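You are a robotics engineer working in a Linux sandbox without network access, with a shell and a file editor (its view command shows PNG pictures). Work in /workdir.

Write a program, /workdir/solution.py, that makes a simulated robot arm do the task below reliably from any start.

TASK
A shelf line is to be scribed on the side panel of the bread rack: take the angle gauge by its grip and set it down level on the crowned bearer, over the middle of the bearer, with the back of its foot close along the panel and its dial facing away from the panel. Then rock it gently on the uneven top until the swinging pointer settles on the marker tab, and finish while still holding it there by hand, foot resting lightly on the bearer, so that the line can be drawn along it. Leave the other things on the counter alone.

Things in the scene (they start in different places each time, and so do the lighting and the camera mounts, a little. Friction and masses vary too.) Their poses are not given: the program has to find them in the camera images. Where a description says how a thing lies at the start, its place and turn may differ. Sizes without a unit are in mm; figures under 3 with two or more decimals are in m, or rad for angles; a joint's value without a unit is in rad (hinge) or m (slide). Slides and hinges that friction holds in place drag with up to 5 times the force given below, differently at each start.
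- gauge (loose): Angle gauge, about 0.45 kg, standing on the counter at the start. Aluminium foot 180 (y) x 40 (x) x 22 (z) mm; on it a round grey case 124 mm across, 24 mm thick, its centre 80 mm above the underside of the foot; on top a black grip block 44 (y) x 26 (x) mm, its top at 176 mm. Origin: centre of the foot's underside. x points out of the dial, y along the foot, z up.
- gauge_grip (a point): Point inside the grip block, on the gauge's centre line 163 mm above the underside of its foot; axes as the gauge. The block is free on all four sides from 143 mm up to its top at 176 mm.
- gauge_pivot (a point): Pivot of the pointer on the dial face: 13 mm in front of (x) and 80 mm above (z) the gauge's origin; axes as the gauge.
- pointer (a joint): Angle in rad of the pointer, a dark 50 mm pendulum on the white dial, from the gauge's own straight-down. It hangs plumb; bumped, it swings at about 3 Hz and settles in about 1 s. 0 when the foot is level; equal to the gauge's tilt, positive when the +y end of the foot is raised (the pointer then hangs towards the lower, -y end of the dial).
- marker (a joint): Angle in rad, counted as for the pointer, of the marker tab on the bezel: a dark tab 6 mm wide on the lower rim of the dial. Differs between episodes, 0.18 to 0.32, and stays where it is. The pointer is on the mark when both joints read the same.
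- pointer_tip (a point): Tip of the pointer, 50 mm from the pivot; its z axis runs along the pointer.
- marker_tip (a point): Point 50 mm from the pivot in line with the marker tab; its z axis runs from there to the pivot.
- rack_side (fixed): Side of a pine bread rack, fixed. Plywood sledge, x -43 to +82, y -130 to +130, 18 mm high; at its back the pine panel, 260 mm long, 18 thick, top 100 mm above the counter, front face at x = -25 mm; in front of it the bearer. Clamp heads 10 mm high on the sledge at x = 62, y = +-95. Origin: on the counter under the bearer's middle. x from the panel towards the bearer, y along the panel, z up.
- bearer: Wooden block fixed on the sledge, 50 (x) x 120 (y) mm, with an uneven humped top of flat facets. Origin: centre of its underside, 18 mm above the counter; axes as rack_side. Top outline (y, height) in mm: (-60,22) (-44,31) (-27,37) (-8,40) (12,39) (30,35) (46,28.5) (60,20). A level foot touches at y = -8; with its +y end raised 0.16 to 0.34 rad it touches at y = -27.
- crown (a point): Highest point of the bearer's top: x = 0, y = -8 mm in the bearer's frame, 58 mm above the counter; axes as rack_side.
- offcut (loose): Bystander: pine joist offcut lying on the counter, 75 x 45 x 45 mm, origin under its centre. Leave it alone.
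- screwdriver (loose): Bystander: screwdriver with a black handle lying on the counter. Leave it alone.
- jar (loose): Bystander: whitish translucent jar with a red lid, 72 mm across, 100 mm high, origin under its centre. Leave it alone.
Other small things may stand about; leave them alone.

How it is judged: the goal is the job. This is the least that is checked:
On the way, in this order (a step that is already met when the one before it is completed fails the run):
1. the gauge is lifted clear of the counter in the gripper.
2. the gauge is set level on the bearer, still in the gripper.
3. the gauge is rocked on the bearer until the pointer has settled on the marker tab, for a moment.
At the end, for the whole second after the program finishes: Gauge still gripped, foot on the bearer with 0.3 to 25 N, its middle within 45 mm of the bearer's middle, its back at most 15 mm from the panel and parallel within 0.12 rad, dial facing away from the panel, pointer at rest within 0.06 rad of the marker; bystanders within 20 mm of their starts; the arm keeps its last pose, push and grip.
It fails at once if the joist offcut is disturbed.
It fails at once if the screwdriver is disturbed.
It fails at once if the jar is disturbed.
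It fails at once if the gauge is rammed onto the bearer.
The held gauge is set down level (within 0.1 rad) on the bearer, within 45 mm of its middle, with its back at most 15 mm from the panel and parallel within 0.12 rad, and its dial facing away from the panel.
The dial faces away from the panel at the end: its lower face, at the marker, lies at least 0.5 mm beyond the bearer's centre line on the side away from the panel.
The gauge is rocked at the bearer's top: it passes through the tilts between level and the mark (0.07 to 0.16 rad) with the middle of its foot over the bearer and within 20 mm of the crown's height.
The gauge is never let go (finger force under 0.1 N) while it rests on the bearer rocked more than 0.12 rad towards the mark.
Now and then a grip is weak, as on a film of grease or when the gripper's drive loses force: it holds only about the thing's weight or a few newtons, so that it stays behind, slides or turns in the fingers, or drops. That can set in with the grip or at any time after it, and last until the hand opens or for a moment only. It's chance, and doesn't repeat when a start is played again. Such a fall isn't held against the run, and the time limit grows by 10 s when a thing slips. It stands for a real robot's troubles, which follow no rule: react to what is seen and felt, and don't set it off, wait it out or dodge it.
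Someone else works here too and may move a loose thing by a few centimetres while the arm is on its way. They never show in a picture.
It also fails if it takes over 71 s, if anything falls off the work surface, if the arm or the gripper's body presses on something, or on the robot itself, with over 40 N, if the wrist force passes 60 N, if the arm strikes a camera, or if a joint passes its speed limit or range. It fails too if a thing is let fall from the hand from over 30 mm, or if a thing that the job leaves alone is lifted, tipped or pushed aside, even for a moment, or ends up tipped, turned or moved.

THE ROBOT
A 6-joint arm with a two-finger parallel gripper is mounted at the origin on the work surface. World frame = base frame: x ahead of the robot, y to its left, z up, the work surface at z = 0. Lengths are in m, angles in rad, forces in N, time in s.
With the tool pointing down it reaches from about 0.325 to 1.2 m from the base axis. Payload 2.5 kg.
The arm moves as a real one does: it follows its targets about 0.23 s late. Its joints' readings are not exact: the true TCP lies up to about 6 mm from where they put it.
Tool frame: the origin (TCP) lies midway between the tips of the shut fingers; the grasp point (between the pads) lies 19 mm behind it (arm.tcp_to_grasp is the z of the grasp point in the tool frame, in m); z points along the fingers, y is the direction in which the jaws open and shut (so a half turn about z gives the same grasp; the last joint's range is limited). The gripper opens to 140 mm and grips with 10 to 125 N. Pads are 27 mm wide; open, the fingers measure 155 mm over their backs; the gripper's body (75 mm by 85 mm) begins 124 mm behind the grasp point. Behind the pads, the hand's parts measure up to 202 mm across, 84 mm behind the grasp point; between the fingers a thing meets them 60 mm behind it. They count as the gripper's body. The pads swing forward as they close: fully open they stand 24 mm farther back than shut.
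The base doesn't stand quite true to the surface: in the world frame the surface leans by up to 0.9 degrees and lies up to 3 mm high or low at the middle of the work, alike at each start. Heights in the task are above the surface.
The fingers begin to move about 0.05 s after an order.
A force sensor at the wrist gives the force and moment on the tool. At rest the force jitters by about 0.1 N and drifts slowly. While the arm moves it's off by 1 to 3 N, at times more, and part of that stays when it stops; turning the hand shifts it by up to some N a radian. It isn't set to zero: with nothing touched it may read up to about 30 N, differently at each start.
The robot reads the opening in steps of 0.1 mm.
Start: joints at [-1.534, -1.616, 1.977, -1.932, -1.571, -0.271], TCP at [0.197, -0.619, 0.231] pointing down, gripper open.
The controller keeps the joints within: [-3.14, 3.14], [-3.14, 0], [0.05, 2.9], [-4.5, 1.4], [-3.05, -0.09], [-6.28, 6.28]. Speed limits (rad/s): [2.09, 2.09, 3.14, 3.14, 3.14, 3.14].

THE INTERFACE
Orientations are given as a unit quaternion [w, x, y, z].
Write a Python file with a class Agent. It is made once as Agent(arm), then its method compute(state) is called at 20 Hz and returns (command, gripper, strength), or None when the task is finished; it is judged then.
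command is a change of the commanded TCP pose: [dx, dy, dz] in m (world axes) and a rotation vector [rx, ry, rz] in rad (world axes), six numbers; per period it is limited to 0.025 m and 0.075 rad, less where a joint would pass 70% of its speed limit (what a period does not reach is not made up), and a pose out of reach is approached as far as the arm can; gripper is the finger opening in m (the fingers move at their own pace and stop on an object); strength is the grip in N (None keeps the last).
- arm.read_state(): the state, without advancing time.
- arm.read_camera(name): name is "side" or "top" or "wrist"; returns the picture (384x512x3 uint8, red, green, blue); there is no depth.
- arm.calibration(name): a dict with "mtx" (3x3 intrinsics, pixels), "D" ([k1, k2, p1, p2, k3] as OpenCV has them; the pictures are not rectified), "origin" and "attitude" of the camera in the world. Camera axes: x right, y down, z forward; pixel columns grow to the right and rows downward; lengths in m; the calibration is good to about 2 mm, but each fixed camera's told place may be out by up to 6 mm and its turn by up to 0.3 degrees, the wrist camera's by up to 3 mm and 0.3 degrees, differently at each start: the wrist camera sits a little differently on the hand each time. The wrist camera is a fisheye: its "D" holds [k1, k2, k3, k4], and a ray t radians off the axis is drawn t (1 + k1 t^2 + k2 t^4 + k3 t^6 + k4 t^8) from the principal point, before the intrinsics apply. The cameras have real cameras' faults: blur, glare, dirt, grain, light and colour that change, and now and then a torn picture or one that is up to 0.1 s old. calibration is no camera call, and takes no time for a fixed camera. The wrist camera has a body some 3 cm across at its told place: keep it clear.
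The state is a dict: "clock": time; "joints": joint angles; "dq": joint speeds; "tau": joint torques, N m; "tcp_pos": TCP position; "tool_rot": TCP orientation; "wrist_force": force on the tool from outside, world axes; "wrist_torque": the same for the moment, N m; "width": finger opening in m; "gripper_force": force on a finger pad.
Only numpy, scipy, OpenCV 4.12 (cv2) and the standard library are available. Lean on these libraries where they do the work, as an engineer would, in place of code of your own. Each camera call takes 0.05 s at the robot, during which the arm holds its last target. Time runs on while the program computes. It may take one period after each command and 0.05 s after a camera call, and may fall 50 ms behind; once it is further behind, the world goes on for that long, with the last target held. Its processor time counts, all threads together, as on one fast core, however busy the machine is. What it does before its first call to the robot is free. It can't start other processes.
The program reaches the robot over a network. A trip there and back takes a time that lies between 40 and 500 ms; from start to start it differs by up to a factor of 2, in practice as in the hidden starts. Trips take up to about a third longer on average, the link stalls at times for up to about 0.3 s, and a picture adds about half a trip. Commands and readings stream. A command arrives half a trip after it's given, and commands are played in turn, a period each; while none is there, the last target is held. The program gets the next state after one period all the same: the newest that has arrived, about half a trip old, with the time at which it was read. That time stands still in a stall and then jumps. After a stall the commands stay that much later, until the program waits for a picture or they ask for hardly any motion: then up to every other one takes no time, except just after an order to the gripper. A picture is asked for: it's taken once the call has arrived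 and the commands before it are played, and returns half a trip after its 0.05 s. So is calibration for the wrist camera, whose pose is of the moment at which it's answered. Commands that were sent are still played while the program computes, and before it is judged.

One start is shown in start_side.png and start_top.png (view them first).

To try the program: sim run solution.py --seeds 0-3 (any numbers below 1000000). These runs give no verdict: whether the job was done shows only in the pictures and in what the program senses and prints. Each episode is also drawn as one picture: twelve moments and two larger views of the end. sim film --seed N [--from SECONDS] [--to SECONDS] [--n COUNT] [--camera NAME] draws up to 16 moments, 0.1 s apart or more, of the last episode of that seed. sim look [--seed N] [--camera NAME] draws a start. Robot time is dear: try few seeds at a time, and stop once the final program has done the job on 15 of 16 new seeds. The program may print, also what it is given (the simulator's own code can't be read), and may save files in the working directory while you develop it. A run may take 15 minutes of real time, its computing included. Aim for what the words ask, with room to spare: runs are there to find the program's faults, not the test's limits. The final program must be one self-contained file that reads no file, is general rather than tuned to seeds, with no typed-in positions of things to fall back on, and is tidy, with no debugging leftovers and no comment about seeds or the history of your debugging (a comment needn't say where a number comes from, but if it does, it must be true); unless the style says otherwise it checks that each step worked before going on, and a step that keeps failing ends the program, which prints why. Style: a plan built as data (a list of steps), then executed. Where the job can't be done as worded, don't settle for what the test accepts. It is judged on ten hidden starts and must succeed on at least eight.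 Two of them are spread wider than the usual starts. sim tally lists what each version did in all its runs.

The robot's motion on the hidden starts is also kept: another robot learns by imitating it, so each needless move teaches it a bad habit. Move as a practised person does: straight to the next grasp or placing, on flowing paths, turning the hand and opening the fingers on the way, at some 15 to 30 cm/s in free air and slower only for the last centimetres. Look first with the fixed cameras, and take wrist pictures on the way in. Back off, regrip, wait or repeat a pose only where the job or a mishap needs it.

View /workdir/start_side.png

View /workdir/start_top.png

```bash
cd /workdir; ls -la; sim --help; sim run --help; sim look --help; sim film --help; nproc; python3 -V
```

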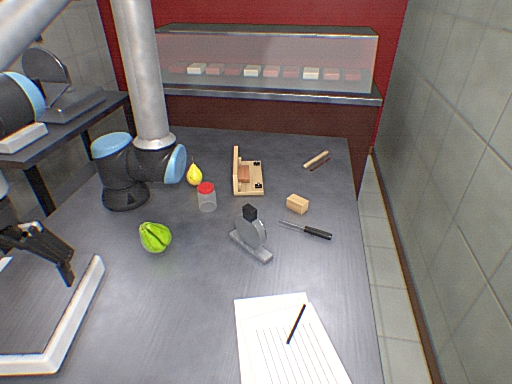

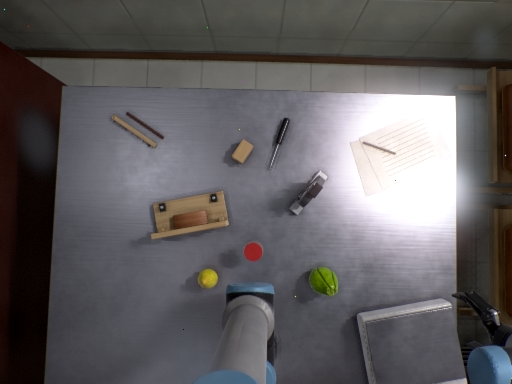

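```text
total 548
drwxr-xr-x  3 agent agent   4096 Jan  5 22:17 .
drwxr-xr-x 23 root  root    4096 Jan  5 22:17 ..
drwxr-xr-x  2 agent agent   4096 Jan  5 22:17 pics
-rw-r--r--  1 agent agent 319711 Jan  1  1970 start_side.png
-rw-r--r--  1 agent agent 225057 Jan  1  1970 start_top.png
usage: sim [-h] {run,look,film,tally} ...

positional arguments:
  {run,look,film,tally}

options:
  -h, --help            show this help message and exit
usage: sim run [-h] [--seeds SEEDS] [--film] program

positional arguments:
  program

options:
  -h, --help     show this help message and exit
  --seeds SEEDS
  --film
usage: sim look [-h] [--seed SEED] [--camera CAMERA]

options:
  -h, --help       show this help message and exit
  --seed SEED
  --camera CAMERA
usage: sim film [-h] [--seed SEED] [--from START] [--to STOP] [--n N]
                [--camera CAMERA]

options:
  -h, --help       show this help message and exit
  --seed SEED
  --from START
  --to STOP
  --n N
  --camera CAMERA
4
Python 3.13.15
```

```bash
cd /workdir; mkdir -p d; cat > probe.py <<'E'
import numpy as np, pickle, time, os
class Agent:
    def __init__(s, arm):
        s.arm=arm
    def compute(s, st):
        a=s.arm; out={'st':st}
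        for n in ('top','side','wrist'):
            t0=a.read_state()['clock']
            out[n]=(a.read_camera(n),a.calibration(n))
            print(n,t0,a.read_state()['clock'],out[n][1])
        print(st, [x for x in dir(a) if x[0]!='_'], a.tcp_to_grasp)
        k=len([f for f in os.listdir('/workdir/d') if f.startswith('p')])
        pickle.dump(out,open('/workdir/d/p%d_%d.pkl'%(k,os.getpid()),'wb'))
        return None
E
time sim run probe.py --seeds 0-1; ls d pics; sim look --seed 2; sim tally
```

```text
seed 0: ran (2.22 s)
  peaks (forces smoothed over 0.04 s; joint_speed as a share of its limit): {'wrist_N': 0.03, 'joint_speed': 0.0}
  printed:
    top 0.0 0.1833 {'mtx': array([[347.024,   0.   , 255.06 ],
           [  0.   , 346.624, 190.604],
           [  0.   ,   0.   ,   1.   ]]), 'D': array([-0.05472,  0.0615 ,  0.0004 ,  0.00075, -0.02051]), 'origin': array([ 0.45067057, -0.018204  ,  1.26749303]), 'attitude': array([-0.03480022,  0.71015832, -0.70221634,  0.03682838])}
    side 0.1833 0.4583 {'mtx': array([[313.136,   0.   , 255.148],
           [  0.   , 312.776, 190.724],
           [  0.   ,   0.   ,   1.   ]]), 'D': array([-0.05472,  0.0615 ,  0.0004 ,  0.00075, -0.02051]), 'origin': array([ 0.70471073, -0.95313212,  0.78535347]), 'attitude': array([-0.45758912,  0.88618145,  0.0646473 , -0.03339692])}
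    wrist 0.4583 0.85 {'mtx': array([[335.44,   0.  , 255.5 ],
           [  0.  , 335.2 , 191.5 ],
           [  0.  ,   0.  ,   1.  ]]), 'D': array([-0.012,  0.   ,  0.   ,  0.   ]), 'origin': array([ 0.23955577, -0.67777947,  0.45531108]), 'attitude': array([-0.01577465, -0.15286497,  0.98284091,  0.10201576])}
    {'clock': 0.0, 'joints': array([-1.53400193, -1.61630089,  1.97740363, -1.9318994 , -1.570801  ,
           -0.27100519]), 'dq': array([ 0.00066949, -0.00072267, -0.00189398, -0.00044472, -0.00190432,
           -0.00018361]), 'tau': array([-3.23092642e-01, -4.01345800e+01, -4.46224029e+01, -4.28440425e+00,
           -4.46088243e-02,  8.40187919e-03]), 'tcp_pos': array([ 0.19691933, -0.61946578,  0.23121172]), 'tool_rot': array([ 1.57763114e-06,  8.07143844e-01, -5.90354821e-01, -1.73073818e-06]), 'wrist_force': array([  8.19036819,  15.74024447, -26.3648038 ]), 'wrist_torque': array([ 0.5356219 , -0.03042807,  0.14908588]), 'gripper_force': 0.0, 'width': 0.140013} ['Unreachable', 'calibration', 'read_camera', 'read_state', 'tcp_to_grasp'] -0.0188
seed 1: ran (2.44 s)
  peaks (forces smoothed over 0.04 s; joint_speed as a share of its limit): {'wrist_N': 0.03, 'joint_speed': 0.0}
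  printed:
    top 0.0 0.225 {'mtx': array([[347.024,   0.   , 255.06 ],
           [  0.   , 346.624, 190.604],
           [  0.   ,   0.   ,   1.   ]]), 'D': array([-0.05472,  0.0615 ,  0.0004 ,  0.00075, -0.02051]), 'origin': array([0.45025497, 0.00240013, 1.24929254]), 'attitude': array([-0.02674033,  0.71152083, -0.70057961,  0.04702409])}
    side 0.225 0.55 {'mtx': array([[313.136,   0.   , 255.148],
           [  0.   , 312.776, 190.724],
           [  0.   ,   0.   ,   1.   ]]), 'D': array([-0.05472,  0.0615 ,  0.0004 ,  0.00075, -0.02051]), 'origin': array([ 0.72123932, -0.9557134 ,  0.78139054]), 'attitude': array([-0.46450745,  0.88095689,  0.08099136, -0.03985217])}
    wrist 0.55 1.05 {'mtx': array([[335.44,   0.  , 255.5 ],
           [  0.  , 335.2 , 191.5 ],
           [  0.  ,   0.  ,   1.  ]]), 'D': array([-0.012,  0.   ,  0.   ,  0.   ]), 'origin': array([ 0.23955517, -0.67777974,  0.45530836]), 'attitude': array([-0.0157746 , -0.15286497,  0.98284092,  0.10201562])}
    {'clock': 0.0, 'joints': array([-1.53399952, -1.61629868,  1.97740028, -1.9319018 , -1.57080032,
           -0.27099883]), 'dq': array([-0.00056649,  0.00014861, -0.00163036,  0.00022476,  0.00153503,
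            0.00137592]), 'tau': array([-3.18467971e-01, -4.01625454e+01, -4.46118478e+01, -4.28123714e+00,
           -2.10425297e-02,  1.97310585e-02]), 'tcp_pos': array([ 0.19692117, -0.61946816,  0.23121282]), 'tool_rot': array([ 2.75828777e-06,  8.07142676e-01, -5.90356418e-01, -3.65683182e-07]), 'wrist_force': array([  2.34352906, -15.00680595,  -6.79855281]), 'wrist_torque': array([ 0.04607926, -0.00482514,  0.03875299]), 'gripper_force': 0.0, 'width': 0.140013} ['Unreachable', 'calibration', 'read_camera', 'read_state', 'tcp_to_grasp'] -0.0188
2 run
d:
p0_878.pkl
p1_879.pkl

pics:
picture: /workdir/pics/look_1.png
version 1, probe.py: 2 runs, on seeds 0-1; peak wrist force 0 N, highest fall 0 mm, largest shift of a thing to be left alone 0 mm
The program as it stands hasn't run.

real	0m6.990s
user	0m0.039s
sys	0m0.008s
```

View /workdir/pics/look_1.png

```bash
cd /workdir; python3 -c "
import pickle,glob,cv2,numpy as np
r=[]
for f in sorted(glob.glob('d/p*.pkl')):
    d=pickle.load(open(f,'rb')); r.append(np.hstack([d[n][0] for n in ('top','side','wrist')]))
cv2.imwrite('v.png',np.vstack(r)[...,::-1])
"; file pics/*; python3 -c "import matplotlib"; pip list 2>/dev/null
```

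View /workdir/v.png

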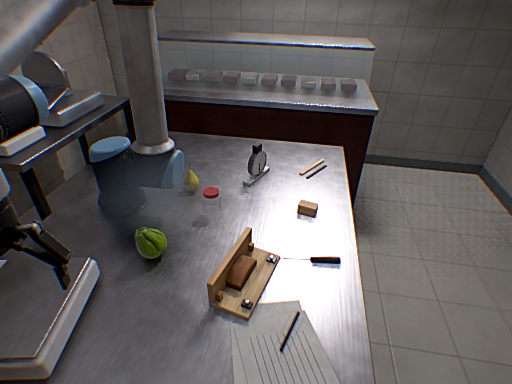

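```text
bash: file: command not found
Traceback (most recent call last):
  File "<string>", line 1, in <module>
    import matplotlib
ModuleNotFoundError: No module named 'matplotlib'
```

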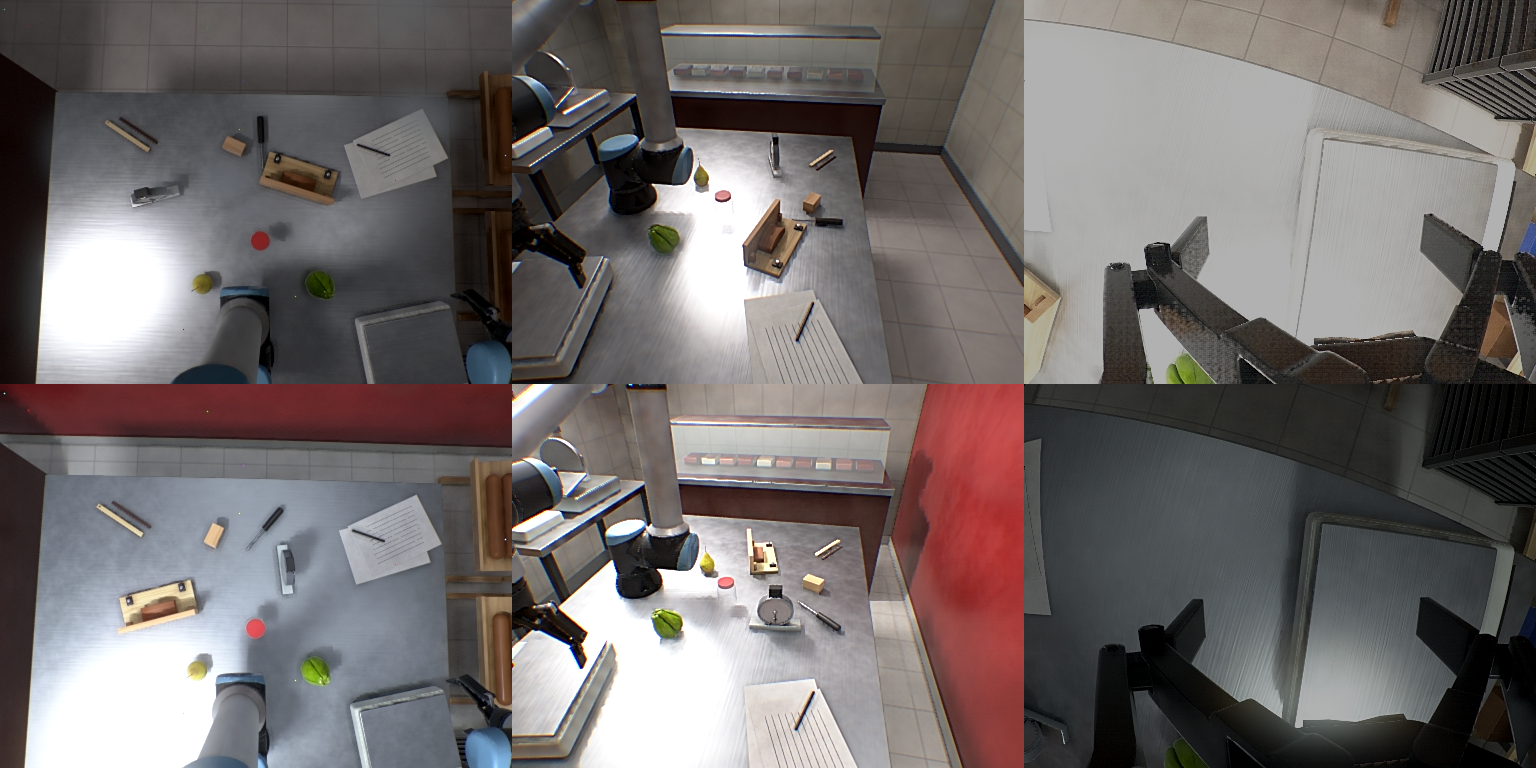

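```bash
cd /workdir; cat > t.py <<'E'
import pickle,glob,cv2,numpy as np
from scipy.spatial.transform import Rotation as Ro
np.set_printoptions(precision=4,suppress=True)
Q=lambda q:Ro.from_quat(q,scalar_first=True).as_matrix()
d=pickle.load(open(sorted(glob.glob('d/p*.pkl'))[1],'rb'))
R=Q(d['st']['tool_rot']);c=d['wrist'][1]
print(R,R.T@(c['origin']-d['st']['tcp_pos']));print(R.T@Q(c['attitude']))
z=lambda im,x,y:cv2.resize(im[y-50:y+50,x-50:x+50],None,fx=6,fy=6,interpolation=cv2.INTER_CUBIC)
cv2.imwrite('v.png',np.vstack([np.hstack([z(d['side'][0],263,225),z(d['top'][0],286,185)]),np.hstack([z(d['side'][0],250,170),z(d['top'][0],160,222)])])[...,::-1])
import scipy;print(scipy.__version__,np.__version__)
E
python3 t.py; for s in 3 4 5 6 7 8 9 10 11 12 13 14; do sim look --seed $s --camera top; done; sim tally; python3 -c "
import cv2,numpy as np
I=[cv2.imread('pics/look_%d.png'%i) for i in range(2,14)]
cv2.imwrite('v2.png',np.vstack([np.hstack(I[i:i+4]) for i in (0,4,8)]))"
```

View /workdir/v.png

View /workdir/v2.png

```text
[[ 0.303 -0.953 -0.   ]
 [-0.953 -0.303 -0.   ]
 [ 0.     0.    -1.   ]] [ 0.0685 -0.023  -0.2241]
[[ 0.0008 -0.9787 -0.2054]
 [ 1.      0.0008 -0.    ]
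 [ 0.0002 -0.2054  0.9787]]
1.16.1 2.3.5
picture: /workdir/pics/look_2.png
picture: /workdir/pics/look_3.png
picture: /workdir/pics/look_4.png
picture: /workdir/pics/look_5.png
picture: /workdir/pics/look_6.png
picture: /workdir/pics/look_7.png
picture: /workdir/pics/look_8.png
picture: /workdir/pics/look_9.png
picture: /workdir/pics/look_10.png
picture: /workdir/pics/look_11.png
picture: /workdir/pics/look_12.png
picture: /workdir/pics/look_13.png
version 1, probe.py: 2 runs, on seeds 0-1; peak wrist force 0 N, highest fall 0 mm, largest shift of a thing to be left alone 0 mm
The program as it stands hasn't run.
```

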